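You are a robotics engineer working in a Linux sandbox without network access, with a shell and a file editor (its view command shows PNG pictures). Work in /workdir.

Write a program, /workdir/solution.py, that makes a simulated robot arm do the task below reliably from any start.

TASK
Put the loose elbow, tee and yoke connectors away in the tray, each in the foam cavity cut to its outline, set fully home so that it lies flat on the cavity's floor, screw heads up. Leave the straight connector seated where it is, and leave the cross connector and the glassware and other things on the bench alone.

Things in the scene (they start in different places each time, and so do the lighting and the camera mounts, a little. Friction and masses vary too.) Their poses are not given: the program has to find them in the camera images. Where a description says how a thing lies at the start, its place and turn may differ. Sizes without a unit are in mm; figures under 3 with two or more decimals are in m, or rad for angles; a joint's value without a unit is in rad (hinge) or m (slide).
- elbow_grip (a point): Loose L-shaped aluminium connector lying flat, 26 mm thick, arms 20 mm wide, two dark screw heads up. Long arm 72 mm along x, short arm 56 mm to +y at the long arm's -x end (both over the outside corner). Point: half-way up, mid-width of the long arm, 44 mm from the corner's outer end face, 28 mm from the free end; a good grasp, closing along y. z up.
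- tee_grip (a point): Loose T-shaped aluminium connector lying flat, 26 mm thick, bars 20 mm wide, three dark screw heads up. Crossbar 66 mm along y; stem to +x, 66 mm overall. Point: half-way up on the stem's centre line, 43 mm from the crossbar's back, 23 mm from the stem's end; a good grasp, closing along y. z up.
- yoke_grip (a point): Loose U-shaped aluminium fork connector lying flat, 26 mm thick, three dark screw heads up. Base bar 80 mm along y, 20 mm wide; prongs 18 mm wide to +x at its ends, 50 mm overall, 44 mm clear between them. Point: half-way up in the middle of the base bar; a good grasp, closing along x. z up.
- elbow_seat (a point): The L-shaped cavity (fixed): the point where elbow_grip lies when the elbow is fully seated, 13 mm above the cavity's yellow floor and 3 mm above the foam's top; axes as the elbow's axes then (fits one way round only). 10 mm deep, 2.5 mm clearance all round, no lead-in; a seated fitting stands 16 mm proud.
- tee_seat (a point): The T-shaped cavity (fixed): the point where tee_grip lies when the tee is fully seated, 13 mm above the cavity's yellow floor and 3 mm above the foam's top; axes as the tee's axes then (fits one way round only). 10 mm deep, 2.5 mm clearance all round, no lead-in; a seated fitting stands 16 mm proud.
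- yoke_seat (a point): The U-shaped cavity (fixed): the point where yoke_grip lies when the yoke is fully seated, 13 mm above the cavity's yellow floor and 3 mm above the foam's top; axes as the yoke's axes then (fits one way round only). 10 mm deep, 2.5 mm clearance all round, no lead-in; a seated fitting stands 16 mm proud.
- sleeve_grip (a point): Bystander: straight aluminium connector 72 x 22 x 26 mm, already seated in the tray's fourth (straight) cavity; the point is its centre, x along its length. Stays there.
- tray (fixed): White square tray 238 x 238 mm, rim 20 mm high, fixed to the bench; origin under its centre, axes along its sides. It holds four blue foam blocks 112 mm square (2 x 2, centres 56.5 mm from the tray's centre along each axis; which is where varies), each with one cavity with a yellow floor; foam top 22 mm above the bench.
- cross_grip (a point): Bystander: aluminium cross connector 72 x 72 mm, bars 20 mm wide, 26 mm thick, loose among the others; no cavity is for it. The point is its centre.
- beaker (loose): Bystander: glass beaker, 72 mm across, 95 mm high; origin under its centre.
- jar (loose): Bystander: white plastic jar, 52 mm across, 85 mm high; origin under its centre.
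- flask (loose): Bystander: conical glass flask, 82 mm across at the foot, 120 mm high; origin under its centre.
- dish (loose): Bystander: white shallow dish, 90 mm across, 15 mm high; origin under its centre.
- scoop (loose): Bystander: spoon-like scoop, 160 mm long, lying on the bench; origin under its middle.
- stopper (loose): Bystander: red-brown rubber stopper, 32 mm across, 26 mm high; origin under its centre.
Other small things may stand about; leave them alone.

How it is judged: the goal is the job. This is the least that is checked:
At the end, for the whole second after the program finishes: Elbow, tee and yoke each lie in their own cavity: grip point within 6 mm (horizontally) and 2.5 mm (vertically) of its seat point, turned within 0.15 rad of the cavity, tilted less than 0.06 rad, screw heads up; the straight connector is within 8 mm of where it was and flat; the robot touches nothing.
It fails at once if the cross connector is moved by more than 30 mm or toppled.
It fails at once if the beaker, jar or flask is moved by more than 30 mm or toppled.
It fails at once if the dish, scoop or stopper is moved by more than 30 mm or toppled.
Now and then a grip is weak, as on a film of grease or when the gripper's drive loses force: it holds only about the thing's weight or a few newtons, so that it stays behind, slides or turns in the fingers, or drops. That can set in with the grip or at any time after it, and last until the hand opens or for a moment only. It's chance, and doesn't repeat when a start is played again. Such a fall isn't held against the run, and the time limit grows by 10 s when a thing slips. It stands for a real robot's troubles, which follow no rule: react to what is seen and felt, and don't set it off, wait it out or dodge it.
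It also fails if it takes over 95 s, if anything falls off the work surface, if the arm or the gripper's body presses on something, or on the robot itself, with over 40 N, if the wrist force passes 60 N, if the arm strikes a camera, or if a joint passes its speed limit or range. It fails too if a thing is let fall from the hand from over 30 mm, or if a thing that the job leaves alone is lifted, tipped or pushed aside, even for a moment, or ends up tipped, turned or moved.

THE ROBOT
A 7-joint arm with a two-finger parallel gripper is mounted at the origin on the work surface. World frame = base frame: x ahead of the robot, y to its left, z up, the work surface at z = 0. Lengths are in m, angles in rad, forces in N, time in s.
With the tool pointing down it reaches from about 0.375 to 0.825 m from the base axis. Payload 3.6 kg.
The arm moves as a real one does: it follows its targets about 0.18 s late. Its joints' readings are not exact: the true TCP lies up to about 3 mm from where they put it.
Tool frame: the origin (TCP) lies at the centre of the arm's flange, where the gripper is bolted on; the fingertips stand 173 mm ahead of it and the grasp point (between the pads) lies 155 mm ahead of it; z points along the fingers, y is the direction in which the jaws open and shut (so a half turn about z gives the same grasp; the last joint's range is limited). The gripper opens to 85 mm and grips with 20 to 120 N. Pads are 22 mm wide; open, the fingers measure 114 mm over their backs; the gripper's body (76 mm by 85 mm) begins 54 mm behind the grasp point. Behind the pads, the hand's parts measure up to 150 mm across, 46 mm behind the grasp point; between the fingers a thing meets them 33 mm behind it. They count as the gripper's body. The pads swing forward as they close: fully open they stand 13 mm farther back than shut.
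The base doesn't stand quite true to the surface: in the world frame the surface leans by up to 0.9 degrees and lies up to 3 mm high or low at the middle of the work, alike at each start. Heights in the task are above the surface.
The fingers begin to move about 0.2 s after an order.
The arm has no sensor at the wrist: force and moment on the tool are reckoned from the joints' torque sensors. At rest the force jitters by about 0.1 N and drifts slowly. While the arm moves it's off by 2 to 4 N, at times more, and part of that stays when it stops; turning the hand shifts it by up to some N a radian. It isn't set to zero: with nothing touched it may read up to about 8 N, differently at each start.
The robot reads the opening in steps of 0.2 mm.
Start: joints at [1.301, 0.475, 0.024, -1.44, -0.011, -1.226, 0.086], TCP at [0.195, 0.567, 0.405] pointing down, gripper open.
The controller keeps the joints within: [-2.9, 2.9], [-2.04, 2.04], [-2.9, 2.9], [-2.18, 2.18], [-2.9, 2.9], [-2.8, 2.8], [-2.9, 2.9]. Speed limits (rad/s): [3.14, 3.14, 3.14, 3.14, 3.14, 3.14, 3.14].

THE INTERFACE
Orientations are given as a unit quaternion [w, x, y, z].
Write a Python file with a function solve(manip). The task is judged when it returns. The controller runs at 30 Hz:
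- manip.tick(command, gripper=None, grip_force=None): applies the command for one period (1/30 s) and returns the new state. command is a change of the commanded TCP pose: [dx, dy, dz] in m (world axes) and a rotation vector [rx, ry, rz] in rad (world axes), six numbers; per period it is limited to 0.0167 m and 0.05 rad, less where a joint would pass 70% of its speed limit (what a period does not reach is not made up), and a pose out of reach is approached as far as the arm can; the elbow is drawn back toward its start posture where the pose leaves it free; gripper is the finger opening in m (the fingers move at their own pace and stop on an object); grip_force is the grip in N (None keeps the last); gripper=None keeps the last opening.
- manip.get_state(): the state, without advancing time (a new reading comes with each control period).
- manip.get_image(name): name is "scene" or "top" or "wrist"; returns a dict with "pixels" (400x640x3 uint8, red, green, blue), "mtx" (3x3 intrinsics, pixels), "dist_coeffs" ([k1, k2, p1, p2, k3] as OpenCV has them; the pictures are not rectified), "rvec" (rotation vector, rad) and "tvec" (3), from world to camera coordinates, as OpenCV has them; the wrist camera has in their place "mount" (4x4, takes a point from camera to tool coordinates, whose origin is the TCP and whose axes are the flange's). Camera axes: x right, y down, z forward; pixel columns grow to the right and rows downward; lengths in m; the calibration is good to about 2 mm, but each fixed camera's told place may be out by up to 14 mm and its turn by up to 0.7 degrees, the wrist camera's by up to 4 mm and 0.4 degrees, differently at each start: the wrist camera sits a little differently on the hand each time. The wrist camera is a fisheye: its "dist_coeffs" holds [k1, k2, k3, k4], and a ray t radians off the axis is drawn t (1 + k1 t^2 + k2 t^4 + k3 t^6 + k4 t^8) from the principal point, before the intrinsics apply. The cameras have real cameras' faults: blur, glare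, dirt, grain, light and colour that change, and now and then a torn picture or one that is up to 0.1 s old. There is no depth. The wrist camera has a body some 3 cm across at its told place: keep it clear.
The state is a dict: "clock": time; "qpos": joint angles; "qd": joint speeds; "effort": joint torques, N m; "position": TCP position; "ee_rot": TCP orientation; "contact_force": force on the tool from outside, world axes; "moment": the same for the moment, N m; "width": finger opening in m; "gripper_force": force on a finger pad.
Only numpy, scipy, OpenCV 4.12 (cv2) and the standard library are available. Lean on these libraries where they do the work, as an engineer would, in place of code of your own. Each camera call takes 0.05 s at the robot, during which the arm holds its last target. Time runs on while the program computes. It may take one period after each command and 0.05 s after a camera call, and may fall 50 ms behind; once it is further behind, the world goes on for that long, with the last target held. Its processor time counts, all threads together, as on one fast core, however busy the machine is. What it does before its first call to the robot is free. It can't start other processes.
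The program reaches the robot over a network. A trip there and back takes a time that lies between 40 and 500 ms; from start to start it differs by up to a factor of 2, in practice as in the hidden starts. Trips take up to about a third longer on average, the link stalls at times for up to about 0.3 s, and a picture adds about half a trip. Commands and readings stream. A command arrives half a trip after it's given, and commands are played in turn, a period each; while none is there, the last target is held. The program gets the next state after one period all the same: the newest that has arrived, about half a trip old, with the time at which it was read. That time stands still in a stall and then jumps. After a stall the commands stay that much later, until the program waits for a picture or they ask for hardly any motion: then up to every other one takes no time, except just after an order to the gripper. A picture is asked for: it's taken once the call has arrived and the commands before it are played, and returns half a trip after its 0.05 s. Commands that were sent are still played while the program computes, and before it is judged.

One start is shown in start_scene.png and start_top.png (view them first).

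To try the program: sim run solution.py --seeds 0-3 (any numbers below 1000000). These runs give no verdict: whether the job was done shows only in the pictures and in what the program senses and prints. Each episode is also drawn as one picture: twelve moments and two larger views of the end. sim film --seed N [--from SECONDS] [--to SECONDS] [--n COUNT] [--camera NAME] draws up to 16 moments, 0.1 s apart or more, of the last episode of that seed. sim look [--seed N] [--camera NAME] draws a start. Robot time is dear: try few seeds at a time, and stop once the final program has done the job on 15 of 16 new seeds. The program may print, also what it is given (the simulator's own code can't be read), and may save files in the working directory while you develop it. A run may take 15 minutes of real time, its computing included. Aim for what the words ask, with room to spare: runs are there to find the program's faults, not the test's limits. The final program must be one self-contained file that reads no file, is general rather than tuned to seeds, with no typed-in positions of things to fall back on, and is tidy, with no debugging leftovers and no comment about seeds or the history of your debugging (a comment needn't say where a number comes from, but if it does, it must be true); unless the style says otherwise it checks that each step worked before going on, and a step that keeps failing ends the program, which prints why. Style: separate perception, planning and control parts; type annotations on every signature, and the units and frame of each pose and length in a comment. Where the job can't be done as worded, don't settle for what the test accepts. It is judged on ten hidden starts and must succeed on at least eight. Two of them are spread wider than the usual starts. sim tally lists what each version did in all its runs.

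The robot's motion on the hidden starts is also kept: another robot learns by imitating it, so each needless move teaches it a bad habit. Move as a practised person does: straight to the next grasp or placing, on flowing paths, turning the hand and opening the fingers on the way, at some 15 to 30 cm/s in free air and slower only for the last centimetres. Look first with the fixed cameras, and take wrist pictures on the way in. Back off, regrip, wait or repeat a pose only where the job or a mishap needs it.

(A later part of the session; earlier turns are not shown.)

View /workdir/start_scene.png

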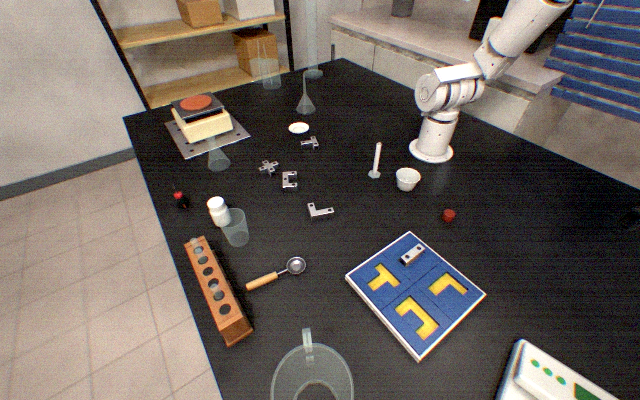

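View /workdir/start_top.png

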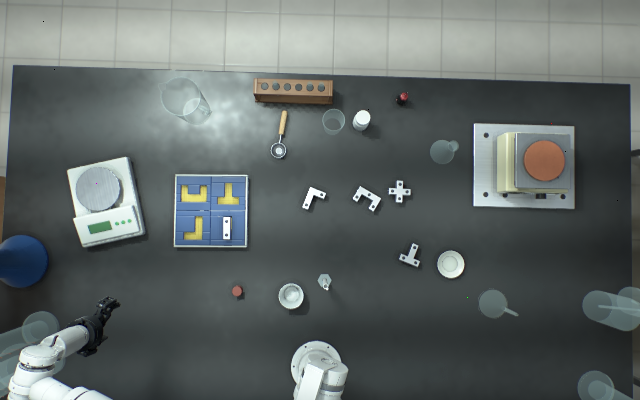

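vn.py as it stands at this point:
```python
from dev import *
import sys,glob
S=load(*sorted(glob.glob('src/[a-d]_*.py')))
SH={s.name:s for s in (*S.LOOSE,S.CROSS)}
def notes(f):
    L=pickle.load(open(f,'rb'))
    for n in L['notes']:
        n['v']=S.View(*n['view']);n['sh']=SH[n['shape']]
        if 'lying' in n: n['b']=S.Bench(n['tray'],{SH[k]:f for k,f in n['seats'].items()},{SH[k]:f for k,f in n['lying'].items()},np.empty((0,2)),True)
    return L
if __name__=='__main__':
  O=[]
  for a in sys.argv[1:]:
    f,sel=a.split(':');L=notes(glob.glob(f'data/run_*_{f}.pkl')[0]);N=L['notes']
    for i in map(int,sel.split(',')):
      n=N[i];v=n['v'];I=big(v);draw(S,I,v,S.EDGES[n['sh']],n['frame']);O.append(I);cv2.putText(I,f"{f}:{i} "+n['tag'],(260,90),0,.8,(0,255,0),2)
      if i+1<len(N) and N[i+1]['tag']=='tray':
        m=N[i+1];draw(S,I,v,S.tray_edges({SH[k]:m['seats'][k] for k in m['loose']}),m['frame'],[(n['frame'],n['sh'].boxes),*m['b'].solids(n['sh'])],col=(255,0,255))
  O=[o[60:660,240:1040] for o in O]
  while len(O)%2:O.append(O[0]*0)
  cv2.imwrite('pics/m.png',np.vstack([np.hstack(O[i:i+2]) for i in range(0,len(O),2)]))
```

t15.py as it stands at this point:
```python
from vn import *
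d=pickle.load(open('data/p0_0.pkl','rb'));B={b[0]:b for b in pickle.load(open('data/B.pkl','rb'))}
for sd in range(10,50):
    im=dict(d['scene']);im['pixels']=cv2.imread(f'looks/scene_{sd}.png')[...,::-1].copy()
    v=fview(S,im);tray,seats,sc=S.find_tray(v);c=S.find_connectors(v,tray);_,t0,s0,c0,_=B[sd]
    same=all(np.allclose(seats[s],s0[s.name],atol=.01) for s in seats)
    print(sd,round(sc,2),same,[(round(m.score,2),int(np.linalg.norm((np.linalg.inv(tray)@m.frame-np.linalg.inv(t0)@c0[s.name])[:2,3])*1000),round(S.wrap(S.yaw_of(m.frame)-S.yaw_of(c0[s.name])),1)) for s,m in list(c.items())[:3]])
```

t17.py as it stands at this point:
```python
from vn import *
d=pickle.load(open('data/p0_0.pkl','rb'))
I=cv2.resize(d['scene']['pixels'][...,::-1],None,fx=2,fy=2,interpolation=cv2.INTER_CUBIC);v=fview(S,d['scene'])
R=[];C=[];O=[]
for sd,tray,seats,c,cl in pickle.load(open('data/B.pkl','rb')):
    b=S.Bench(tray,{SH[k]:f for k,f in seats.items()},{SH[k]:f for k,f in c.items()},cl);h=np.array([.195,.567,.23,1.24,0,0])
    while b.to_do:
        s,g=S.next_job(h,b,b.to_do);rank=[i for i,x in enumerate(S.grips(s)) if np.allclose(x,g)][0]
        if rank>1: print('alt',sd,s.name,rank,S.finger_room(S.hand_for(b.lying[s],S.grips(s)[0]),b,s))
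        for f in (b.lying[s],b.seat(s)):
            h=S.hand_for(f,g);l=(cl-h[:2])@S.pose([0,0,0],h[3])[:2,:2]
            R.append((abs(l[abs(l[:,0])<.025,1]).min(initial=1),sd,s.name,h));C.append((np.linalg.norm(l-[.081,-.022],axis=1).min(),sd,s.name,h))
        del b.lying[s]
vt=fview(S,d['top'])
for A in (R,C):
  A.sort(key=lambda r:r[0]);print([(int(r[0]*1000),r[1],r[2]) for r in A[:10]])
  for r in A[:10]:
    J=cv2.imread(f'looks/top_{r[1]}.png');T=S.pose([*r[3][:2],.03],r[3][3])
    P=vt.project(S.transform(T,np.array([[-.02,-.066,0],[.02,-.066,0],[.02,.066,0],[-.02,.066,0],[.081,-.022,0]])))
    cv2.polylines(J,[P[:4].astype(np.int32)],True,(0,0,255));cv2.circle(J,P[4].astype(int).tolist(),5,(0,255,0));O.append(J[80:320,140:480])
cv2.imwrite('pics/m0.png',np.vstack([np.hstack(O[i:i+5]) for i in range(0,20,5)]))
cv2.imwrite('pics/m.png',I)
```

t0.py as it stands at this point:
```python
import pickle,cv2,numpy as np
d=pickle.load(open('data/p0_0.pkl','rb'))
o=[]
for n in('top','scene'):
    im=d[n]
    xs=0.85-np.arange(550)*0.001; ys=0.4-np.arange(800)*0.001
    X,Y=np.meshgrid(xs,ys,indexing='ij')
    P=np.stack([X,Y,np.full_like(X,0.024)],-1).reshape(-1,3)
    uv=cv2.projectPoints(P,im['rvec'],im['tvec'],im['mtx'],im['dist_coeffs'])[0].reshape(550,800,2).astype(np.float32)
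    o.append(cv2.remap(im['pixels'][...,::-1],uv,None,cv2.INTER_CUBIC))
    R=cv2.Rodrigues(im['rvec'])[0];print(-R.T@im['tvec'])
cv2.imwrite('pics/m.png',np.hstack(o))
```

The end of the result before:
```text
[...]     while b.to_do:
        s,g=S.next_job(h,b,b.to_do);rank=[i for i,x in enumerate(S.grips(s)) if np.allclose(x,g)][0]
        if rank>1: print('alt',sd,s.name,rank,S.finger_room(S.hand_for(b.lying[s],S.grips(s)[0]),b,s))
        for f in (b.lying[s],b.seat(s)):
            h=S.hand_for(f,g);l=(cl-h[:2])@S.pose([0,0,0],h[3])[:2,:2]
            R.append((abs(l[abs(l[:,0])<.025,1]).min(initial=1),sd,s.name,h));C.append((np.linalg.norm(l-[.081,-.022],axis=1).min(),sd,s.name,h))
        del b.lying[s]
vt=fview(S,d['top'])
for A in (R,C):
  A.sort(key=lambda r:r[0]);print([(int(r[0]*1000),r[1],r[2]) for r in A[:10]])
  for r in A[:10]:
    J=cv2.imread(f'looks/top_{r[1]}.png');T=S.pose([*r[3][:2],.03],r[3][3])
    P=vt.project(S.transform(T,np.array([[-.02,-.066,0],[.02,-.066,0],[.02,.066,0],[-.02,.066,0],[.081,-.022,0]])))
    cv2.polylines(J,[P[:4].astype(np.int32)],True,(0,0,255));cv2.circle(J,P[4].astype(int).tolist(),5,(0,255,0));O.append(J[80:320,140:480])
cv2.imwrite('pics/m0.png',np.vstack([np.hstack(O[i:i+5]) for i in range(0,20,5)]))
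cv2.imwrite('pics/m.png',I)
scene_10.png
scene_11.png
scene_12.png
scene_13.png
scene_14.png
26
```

```bash
cd /workdir && cat > t18.py <<'E'
from vn import *
d=pickle.load(open('data/p0_0.pkl','rb'));vt=fview(S,d['top']);print(vt.eye, d['wrist']['mount'])
R=[];O=[]
def gap(l,box): return np.linalg.norm(np.maximum(abs(l)-box,0),axis=1)+np.minimum((abs(l)-box).max(1),0)
for sd,tray,seats,c,cl in pickle.load(open('data/B.pkl','rb')):
    b=S.Bench(tray,{SH[k]:f for k,f in seats.items()},{SH[k]:f for k,f in c.items()},cl)
    e=vt.eye;hi=e[:2]+(cl-e[:2])*(e[2]-.09)/(e[2]-.03)
    for s in S.LOOSE:
        for w,f in (('pick',b.lying[s]),('seat',b.seat(s))):
            G=[]
            for g in S.grips(s)[::2]:
                h=S.hand_for(f,g);l=(hi-h[:2])@S.pose([0,0,0],h[3])[:2,:2]
                G.append(min(gap(l,[.018,.07]).min(),gap(l,[.038,.043]).min()))
            R.append((G[0],sd,s.name,w,S.hand_for(f,S.grips(s)[0]),hi,G))
R.sort(key=lambda r:r[0])
for r in R[:20]:
    print(r[1:4],np.round(np.array(r[6])*1000))
    J=cv2.resize(cv2.imread(f'looks/top_{r[1]}.png'),None,fx=3,fy=3,interpolation=cv2.INTER_CUBIC);T=S.pose([*r[4][:2],.09],r[4][3])
    P=vt.project(S.transform(T,np.array([[-.018,-.07,0],[.018,-.07,0],[.018,.07,0],[-.018,.07,0]])))*3+1
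    cv2.polylines(J,[P.astype(np.int32)],True,(0,0,255))
    for p in vt.project(np.c_[r[5],np.full(len(r[5]),.09)])*3+1: cv2.circle(J,p.astype(int).tolist(),1,(0,255,0))
    c=P.mean(0).astype(int);o=J[c[1]-150:c[1]+150,c[0]-150:c[0]+150].copy();cv2.putText(o,f'{r[1]} {r[0]*1000:.0f}',(5,20),0,.6,(0,255,255),2);O.append(o)
cv2.imwrite('pics/m.png',np.vstack([np.hstack(O[i:i+5]) for i in range(0,20,5)]))
E
OMP_NUM_THREADS=1 python3 t18.py
```

View /workdir/pics/m.png

```text
[0.43 0.01 1.45] [[-0.   -0.95 -0.32  0.08]
 [ 1.    0.   -0.    0.02]
 [ 0.   -0.32  0.95  0.03]
 [ 0.    0.    0.    1.  ]]
(24, 'tee', 'pick') [-17. -17.  31.]
(12, 'elbow', 'pick') [-17. -17.  25.]
(68, 'tee', 'pick') [-17.  25. -15.]
(66, 'tee', 'pick') [-16. -17.  27.]
(103, 'tee', 'pick') [-14.  32.  -9.]
(62, 'tee', 'pick') [-13.  11. -11.]
(57, 'elbow', 'pick') [-11. -16. -11.]
(36, 'tee', 'pick') [-10.  -5.  32.]
(37, 'tee', 'pick') [-9. -2. 48.]
(38, 'tee', 'pick') [-8. -5. 35.]
(49, 'tee', 'pick') [-8. -9. 33.]
(104, 'yoke', 'pick') [ -7. -10.  -9.]
(37, 'yoke', 'pick') [-7. 50. 20.]
(95, 'yoke', 'pick') [-7.  7. 29.]
(34, 'tee', 'pick') [-2. -4. 32.]
(76, 'yoke', 'pick') [ -2.  36. -14.]
(50, 'yoke', 'pick') [-1.  6. 31.]
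(43, 'tee', 'pick') [ -0.  33. -21.]
(40, 'elbow', 'pick') [-0.  2. -0.]
(48, 'yoke', 'pick') [ 0. 12. 44.]
```

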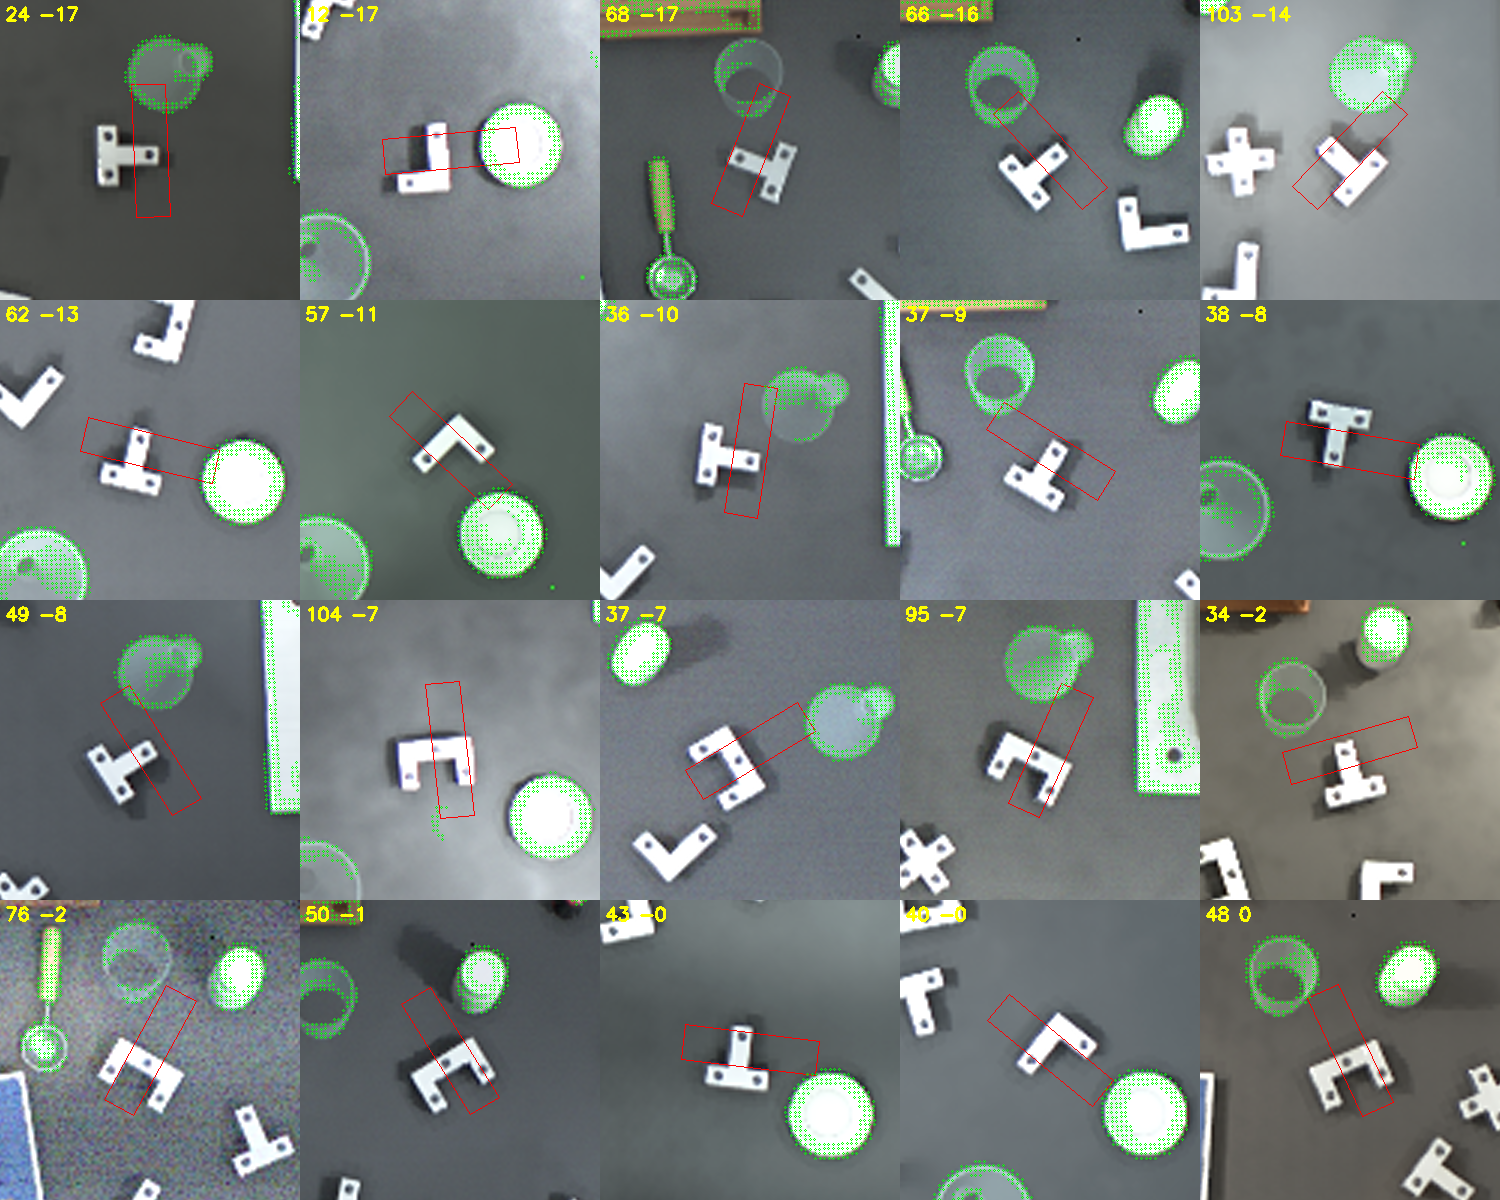

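```bash
cd /workdir && cat > t19.py <<'E'
from vn import *
for K in sys.argv[1:]:
    L=notes(glob.glob(f'data/run_*_{K}.pkl')[0]);print('RUN',K);P=list(L.get('press',[]))
    for i,n in enumerate(L['notes']):
        while P and P[0][0]<=n['tick']:
            k,home,r=P.pop(0);s=L['ticks'][k-1][2];tip=s['position']+Ro.from_quat(s['ee_rot'],scalar_first=True).apply([0,0,.173])
            print('      PRESS home',home[:3]*1000,'tip',tip*1000,'r',round(r*1000,1))
        d=np.linalg.inv(n['ref'])@n['frame'];v=n['v']
        print(i,n['tag'],n['shape'],'abs',n['frame'][:3,3]*1000,'n',n['frame'][:2,2]*1000,'d',d[:3,3]*1000,Ro.from_matrix(d[:3,:3]).as_rotvec()*1000,'yaw',round(S.yaw_of(v.tool),2),'js',round(v.jaw_shift*1000,1), 'seatz',round((n['frame']@n['b'].seats[n['sh']])[2,3]*1000,1) if n['tag']=='tray' else '')
E
OMP_NUM_THREADS=1 python3 t19.py 25 24 23
```

```text
RUN 25
0 lying yoke abs [ 453.6  -208.53   16.61] n [-17.32 -24.34] d [-6.33 21.76  3.61] [29.78  2.41 32.79] yaw -2.28 js 0.0 seatz 
1 held yoke abs [536.44  46.59  72.42] n [-0.62  3.77] d [-1.64 -1.67  0.92] [ -2.19  -3.38 -11.15] yaw -1.66 js 1.8 seatz 
2 tray yoke abs [608.92 101.39   8.78] n [ 8.41 -9.09] d [-5.74  3.04  5.17] [ 8.37  9.13 13.74] yaw -1.66 js 1.8 seatz 33.9
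      PRESS home [535.28  51.51  32.07] tip [534.61  52.09  41.13] r 9.1
3 held yoke abs [532.73  49.92  56.73] n [ 0.78 16.45] d [ 0.01 -0.16  0.93] [-12.25  -2.31  -8.  ] yaw -1.63 js -0.1 seatz 
4 tray yoke abs [609.48 101.43   9.52] n [ 10.65 -12.77] d [0.55 0.09 0.75] [ 3.49  2.52 -1.88] yaw -1.63 js -0.1 seatz 34.7
      PRESS home [535.78  51.82  31.89] tip [534.91  52.13  41.15] r 9.3
5 stray yoke abs [ 453.6  -208.53   16.61] n [0. 0.] d [0. 0. 0.] [0. 0. 0.] yaw -2.25 js 0.0 seatz 
6 stray yoke abs [ 453.6  -208.53   16.61] n [0. 0.] d [0. 0. 0.] [0. 0. 0.] yaw -2.25 js 0.0 seatz 
7 stray yoke abs [ 452.71 -205.72   16.74] n [ -1.32 -16.59] d [-0.89  2.81  0.13] [  16.41    4.29 -670.73] yaw -2.25 js 0.0 seatz 
8 lying yoke abs [ 452.27 -206.96   15.74] n [ -6.01 -16.09] d [ 0.43 -1.26 -0.99] [ 2.52 -3.99 -1.93] yaw -2.24 js 0.0 seatz 
9 held yoke abs [532.55  49.59  77.  ] n [  5.64 -12.59] d [-0.28 -0.82 -0.06] [14.61  2.01 -2.85] yaw -1.65 js 2.0 seatz 
10 tray yoke abs [609.01 101.61   9.78] n [  9.29 -17.14] d [-0.49  0.14  0.25] [ 4.47 -1.02  1.25] yaw -1.65 js 2.0 seatz 34.6
      PRESS home [534.03  51.52  35.62] tip [533.53  51.64  32.53] r -3.1
11 seated yoke abs [532.39  50.    32.01] n [  1.77 -14.01] d [-1.21 -0.42 -2.61] [-2.56 -7.73  2.43] yaw -1.64 js 2.0 seatz 
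12 lying elbow abs [ 561.89 -143.4    15.43] n [-1.96 -2.41] d [-6.19  2.16 -1.18] [-0.11 -3.1  31.76] yaw 0.91 js 0.0 seatz 
13 held elbow abs [676.77 135.83  78.35] n [16.78  0.88] d [-0.69  0.2   0.39] [ 1.37 20.98 23.81] yaw -0.07 js -0.2 seatz 
14 tray elbow abs [605.99  97.42   9.73] n [ 4.62 -4.57] d [-2.69 -4.41 -0.01] [-12.19  -5.6    3.13] yaw -0.07 js -0.2 seatz 34.6
      PRESS home [674.07 130.72  34.66] tip [674.24 130.58  32.68] r -2.0
15 seated elbow abs [672.66 130.15  31.72] n [ 6.73 -6.92] d [-0.51 -0.9  -2.85] [ 2.19  2.28 -1.66] yaw -0.1 js -0.2 seatz 
16 lying tee abs [ 565.6  -378.11   13.33] n [-10.58  -2.29] d [-4.8   5.43 -3.28] [-7.8   7.52  6.58] yaw 2.32 js 0.0 seatz 
17 stray tee abs [ 563.88 -375.84   13.07] n [3.89 0.89] d [  -1.37    1.51 -194.44] [   4.05    3.   2315.38] yaw 2.23 js 0.0 seatz 
18 lying tee abs [ 564.21 -374.99   13.09] n [-6.31 -1.31] d [ 0.4  -0.82  0.01] [-8.98  5.29  0.02] yaw 2.3 js 0.0 seatz 
19 held tee abs [666.11  36.12  74.72] n [15.66  3.88] d [-1.88 -0.04  0.51] [ -0.13  14.91 -11.21] yaw -0.07 js 0.0 seatz 
20 tray tee abs [607.45  98.18  12.45] n [0.05 7.67] d [1.39 0.87 2.72] [-11.87  -5.45   0.19] yaw -0.07 js 0.0 seatz 37.9
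      PRESS home [671.49  37.12  38.53] tip [671.59  37.    32.52] r -6.0
21 seated tee abs [669.41  36.38  30.53] n [5.65 0.85] d [-0.2  -0.77 -7.39] [6.41 6.07 4.5 ] yaw -0.06 js 0.0 seatz 
RUN 24
0 lying elbow abs [ 555.9  -301.47   11.29] n [-5.43 -0.02] d [-4.42  1.72 -1.71] [  5.43  -0.26 -36.18] yaw -1.5 js 0.0 seatz 
1 held elbow abs [486.43  75.88  64.91] n [35.48 -1.09] d [-0.12  1.38  0.05] [ 0.28 35.25 -8.77] yaw -0.18 js -1.4 seatz 
2 tray elbow abs [548.59 138.71   1.  ] n [ -7.81 -13.5 ] d [ 0.24 -1.18  2.7 ] [14.69 -5.24 -8.43] yaw -0.18 js -1.4 seatz 24.7
      PRESS home [486.43  72.84  23.37] tip [485.54  72.49  33.76] r 10.4
3 held elbow abs [491.11  73.25  45.37] n [-164.27   32.66] d [ 4.3  -0.08 -2.11] [   1.57 -202.11    9.67] yaw -0.18 js -0.0 seatz 
4 tray elbow abs [550.14 138.54   1.39] n [ -7.29 -19.06] d [1.56 0.12 0.38] [5.37 1.53 1.56] yaw -0.18 js -0.0 seatz 24.7
      PRESS home [484.18  73.24  26.81] tip [485.03  73.14  29.97] r 3.2
5 seated elbow abs [488.09  74.59  27.54] n [ -6.68 -20.47] d [-0.68  0.8   2.82] [ 1.27  0.86 -6.39] yaw -0.18 js -0.0 seatz 
6 lying yoke abs [490.68 -37.21  10.99] n [-12.77 -20.52] d [-2.56 -0.11 -0.3 ] [20.44 12.89 -4.12] yaw 0.45 js 0.0 seatz 
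7 held yoke abs [599.8  186.81  69.7 ] n [ -7.28 -13.08] d [-1.73 -0.24 -0.13] [12.77 -0.21  2.83] yaw 1.39 js -1.7 seatz 
8 tray yoke abs [546.31 139.02   0.85] n [-10.49 -16.76] d [-3.86 -0.24 -0.52] [-1.68 -3.57  1.91] yaw 1.39 js -1.7 seatz 27.2
      PRESS home [598.89 186.82  28.23] tip [599.32 187.12  27.92] r -0.3
9 seated yoke abs [598.1  187.    26.81] n [ -9.71 -17.2 ] d [ 0.91  0.54 -0.39] [ 0.29  0.85 -0.55] yaw 1.39 js -1.7 seatz 
10 lying tee abs [666.29 -94.39  10.04] n [  3.35 -18.19] d [-0.71  1.33 -1.25] [ 18.5    0.33 -54.53] yaw 0.2 js 0.0 seatz 
11 held tee abs [509.28 204.91  68.92] n [22.34 -0.74] d [-1.35  1.79  0.33] [ 0.58 23.85 10.7 ] yaw -0.18 js -1.8 seatz 
12 tray tee abs [549.66 139.19   0.91] n [ -9.71 -16.74] d [3.27 0.77 0.03] [-0.16  0.76 -2.88] yaw -0.18 js -1.8 seatz 26.6
      PRESS home [515.15 200.84  26.65] tip [515.1  200.79  26.23] r -0.4
13 seated tee abs [514.06 204.86  25.61] n [ -4.91 -17.86] d [-0.43  1.93 -1.06] [ 0.27  4.92 20.4 ] yaw -0.19 js -1.8 seatz 
14 stray tee abs [512.44 202.89  18.74] n [151.63 -23.24] d [-1.71 -0.42 -7.88] [-21.5  160.64  21.34] yaw -0.19 js 0.0 seatz 
15 tray tee abs [549.47 139.69   0.67] n [ -9.44 -15.33] d [-0.28  0.46 -0.25] [-1.44  0.01  0.62] yaw -0.19 js 0.0 seatz 26.3
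RUN 23
0 lying elbow abs [ 526.9  -182.94   13.34] n [-10.93  -3.49] d [ -2.78 -14.78   0.34] [-7.44  8.73  8.79] yaw -0.4 js 0.0 seatz 
1 held elbow abs [533.67 283.79  67.07] n [-2.79 -3.73] d [-0.59 -1.09 -0.2 ] [-0.04 -3.22 -6.31] yaw 2.94 js -1.1 seatz 
2 tray elbow abs [596.58 341.35   6.04] n [ -2.85 -14.09] d [ 0.22 -5.18  5.7 ] [14.37  0.12 -6.04] yaw 2.94 js -1.1 seatz 30.0
      PRESS home [534.65 279.17  29.94] tip [535.09 278.85  30.81] r 0.9
3 seated elbow abs [533.51 278.05  30.2 ] n [  1.56 -12.64] d [ 0.06 -0.23  0.22] [-2.35  4.   -3.13] yaw 2.94 js -1.1 seatz 
4 lying tee abs [ 642.96 -310.74    9.75] n [11.62 -6.53] d [-0.84  1.59 -3.59] [9.35 9.49 8.91] yaw 0.26 js 0.0 seatz 
5 held tee abs [648.32 274.49  73.06] n [-3.36  5.38] d [-1.66  1.72  0.33] [-0.71 -1.85 13.7 ] yaw -0.21 js -1.8 seatz 
6 tray tee abs [600.93 345.04   6.93] n [ -7.16 -17.85] d [3.49 4.53 0.82] [ 4.58 -3.43 -1.55] yaw -0.21 js -1.8 seatz 31.1
      PRESS home [654.75 273.42  29.94] tip [654.6  273.33  28.42] r -1.5
7 seated tee abs [654.72 271.37  28.24] n [ -3.65 -19.42] d [ 1.67 -3.78 -2.77] [ 0.83  3.76 19.32] yaw -0.23 js -1.8 seatz 
8 stray tee abs [654.56 274.66  29.72] n [-12.76  -8.3 ] d [ 0.83 -0.57 -1.34] [-8.26 -7.38 27.14] yaw -0.22 js 0.0 seatz 
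9 tray tee abs [601.   345.41   7.31] n [-12.8  -13.29] d [-0.    0.38  0.37] [-3.28 -6.47  1.47] yaw -0.22 js 0.0 seatz 32.1
10 lying yoke abs [ 683.17 -151.84   12.4 ] n [ -0.28 -11.5 ] d [-1.3  -1.88 -0.94] [ 7.75  8.5  -1.08] yaw 0.72 js 0.0 seatz 
11 held yoke abs [541.33 415.64  75.29] n [-5.6  0.3] d [-1.73 -0.31  0.47] [-0.19 -0.93  3.43] yaw 1.36 js -1.8 seatz 
12 tray yoke abs [596.65 345.61   5.08] n [ -8.54 -13.94] d [-4.32 -0.75 -2.17] [-0.26  4.3  -0.76] yaw 1.36 js -1.8 seatz 30.6
      PRESS home [540.25 415.87  31.26] tip [540.27 416.07  30.71] r -0.5
13 seated yoke abs [538.02 415.51  29.79] n [-7.65 -7.29] d [-0.37 -0.1  -0.77] [-6.69 -0.53  0.57] yaw 1.36 js -1.8 seatz
```

```bash
cd /workdir && cat > t20.py <<'E'
from vn import *
R=[]
for f in sorted(glob.glob('data/run_*.pkl'),key=lambda f:int(f[:-4].split('_')[-1])):
    K=int(f[:-4].split('_')[-1])
    if K<8: continue
    L=notes(f);N=L['notes']
    for i,n in enumerate(N):
        if n['tag']=='seated' and N[i-2]['tag']=='held' and N[i-3]['tag']=='lying':
            h=N[i-2];v=h['v'];ih=np.linalg.inv(v.tool)@h['frame'];ref=np.linalg.inv(v.tool)@h['ref']
            side=S.heavy_side(h['sh'],ref);dy=S.wrap(S.yaw_of(h['frame'])-S.yaw_of(h['ref']))
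            d=np.linalg.inv(n['ref'])@n['frame'];sv=n['v'];hd=np.linalg.inv(sv.tool@ih)@n['frame']
            pr=[p for p in L['press'] if p[0]<=n['tick']][-1]
            R.append((n['shape'],side,K,i,round(dy*1000),round(S.yaw_of(d)*1000),round(S.yaw_of(hd)*1000),round(S.wrap(S.yaw_of(sv.tool)-pr[1][3])*1000),(d[:2,3]*1000).round(1),(hd[:2,3]*1000).round(1),round(pr[2]*1000,1),round(v.opening*1000,1),round(sv.opening*1000)))
print('shape side K i heldyaw seatedyaw offholdyaw trackerr offseat offhold touch w w2')
for r in sorted(R,key=lambda r:r[:3]): print(*r)
E
OMP_NUM_THREADS=1 python3 t20.py; python3 vn.py 23:5,7 24:11,13 25:13,15
```

View /workdir/pics/m.png

```text
shape side K i heldyaw seatedyaw offholdyaw trackerr offseat offhold touch w w2
elbow -1.0 8 3 -5 4 3 1 [ 0.5 -0.1] [ 0.9 -0.4] -2.0 18.9 44
elbow -1.0 10 3 -7 -10 -9 -1 [0.4 0.3] [-0.3 -0.4] -3.2 18.9 44
elbow -1.0 11 9 9 7 6 1 [-0.3 -0.2] [-0.3 -0.2] 0.3 18.7 44
elbow -1.0 12 3 10 2 1 2 [-0.1 -0.3] [-0.  -0.3] -2.6 18.9 44
elbow -1.0 13 3 -3 4 2 2 [-0.2 -0.5] [-0.  -0.3] 0.8 18.7 44
elbow -1.0 15 6 10 -1 -2 0 [ 0.6 -0.3] [ 0.7 -0.3] -2.7 18.9 44
elbow -1.0 17 11 -15 8 7 1 [-0.6  0.2] [0.  0.2] 1.7 19.6 44
elbow -1.0 18 3 33 4 4 0 [ 1.3 -0.8] [0.9 0.4] -2.8 18.9 44
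elbow -1.0 19 7 -25 8 7 1 [-0.8 -0.7] [-1.2 -0.8] -3.0 19.9 44
elbow -1.0 20 3 1 14 14 0 [ 1.3 -0.6] [ 0.2 -0.4] -1.6 18.9 44
elbow -1.0 22 3 13 -8 -7 0 [2.2 0.1] [ 1.7 -0.1] 0.3 18.9 44
elbow -1.0 25 15 24 -2 -3 1 [-0.5 -0.9] [-0.4 -0.9] -2.0 18.7 44
elbow 1.0 9 3 7 3 2 1 [-1.  -0.2] [-1.5 -0.4] 1.7 18.5 44
elbow 1.0 16 11 3 7 7 0 [0.3 1.2] [0.1 0.8] -0.6 18.7 44
elbow 1.0 21 13 18 1 1 0 [-0.2  0.1] [-0.8 -0.4] 1.2 18.9 44
elbow 1.0 23 3 -6 -3 -4 1 [ 0.1 -0.2] [-0.2  0. ] 0.9 18.9 44
tee -1.0 9 7 0 1 1 1 [ 0.4 -0.3] [-1.3 -0.5] -2.5 18.7 44
tee -1.0 10 11 2 -8 -9 1 [ 1.7 -0.7] [ 1.1 -0.3] 3.3 18.7 44
tee -1.0 11 5 -9 0 -1 1 [ 0.4 -0.2] [ 0.6 -0.2] -2.5 18.7 44
tee -1.0 12 7 7 -3 -5 2 [ 0.1 -0.3] [ 0.4 -0.1] -2.6 18.9 44
tee -1.0 18 7 -8 7 4 2 [ 2.7 -0.3] [ 1.9 -0.7] 1.2 18.9 44
tee -1.0 19 3 -17 -2 -2 0 [1.4 0. ] [ 0.3 -0.2] -0.1 18.9 44
tee -1.0 21 3 -27 -2 -3 1 [ 0.3 -0. ] [-0.2 -0.2] -0.2 19.0 44
tee -1.0 22 21 5 5 4 1 [1.4 0.4] [ 0.6 -0.4] 2.0 18.7 44
tee -1.0 23 7 14 19 19 1 [ 1.7 -3.8] [ 1.7 -2.9] -1.5 19.0 44
tee -1.0 24 13 11 20 19 2 [-0.4  1.9] [-0.4  3.4] -0.4 19.0 44
tee -1.0 25 21 -11 5 3 1 [-0.2 -0.8] [ 0.3 -0.7] -6.0 18.7 44
tee 1.0 8 11 -19 -5 -7 1 [-0.   0.1] [-0.5  0.5] -1.1 18.7 44
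tee 1.0 13 11 -3 -9 -10 1 [ 0.1 -0.7] [-0.2 -0.4] -0.5 18.7 44
tee 1.0 14 12 -9 -12 -13 1 [ 0.4 -0.4] [-0.  0.] -0.0 18.7 44
tee 1.0 16 5 -2 -6 -7 1 [0.2 0.5] [-0.2  0.1] 0.4 18.7 44
tee 1.0 17 3 -13 3 2 1 [-0.5  0.3] [-0.9  0.4] -0.0 18.7 44
yoke 0.0 8 7 -1 -2 -3 1 [-0.1 -0.4] [ 0.2 -0.1] -0.1 18.7 44
yoke 0.0 9 11 -7 8 8 0 [ 0.9 -0. ] [ 0.2 -0.4] 0.4 18.7 44
yoke 0.0 10 7 3 5 5 0 [ 0.3 -0. ] [ 0.3 -0.8] -0.7 18.9 44
yoke 0.0 11 13 -9 -4 -5 1 [-0.3 -0.2] [0.6 0.4] -2.4 18.9 44
yoke 0.0 12 11 9 4 2 1 [ 0.4 -0.1] [0.7 0.2] -0.7 18.7 44
yoke 0.0 13 7 15 -13 -14 2 [0.5 0.1] [1.  0.5] -1.8 18.7 44
yoke 0.0 14 6 15 -1 -3 2 [ 0.1 -0.4] [ 0.5 -0.3] -0.4 18.7 44
yoke 0.0 15 12 5 1 0 0 [0.8 0.2] [0.4 0.2] 0.0 18.9 44
yoke 0.0 16 17 3 6 4 2 [-0.   0.6] [0.5 0.8] 0.4 18.9 44
yoke 0.0 17 7 0 -7 -7 0 [0.1 0.6] [-0.6  0.1] -2.6 18.7 44
yoke 0.0 18 11 4 2 -1 3 [-0.1  0.2] [0.6 0.5] -2.3 19.6 44
yoke 0.0 19 11 -1 1 1 0 [ 1.4 -0. ] [ 0.6 -0.1] 0.7 18.7 44
yoke 0.0 20 7 14 -2 -2 0 [-0.3  0. ] [1.2 0.3] -4.5 19.9 44
yoke 0.0 21 7 0 8 8 0 [1.1 0.2] [ 0.5 -0.2] -0.8 18.9 44
yoke 0.0 23 13 3 1 0 1 [-0.4 -0.1] [0.3 0.5] -0.5 18.9 44
yoke 0.0 24 9 3 -1 -1 0 [0.9 0.5] [0.3 0.1] -0.3 18.9 44
yoke 0.0 25 11 -3 2 2 1 [-1.2 -0.4] [ 0.3 -0.1] -3.1 18.5 44
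```

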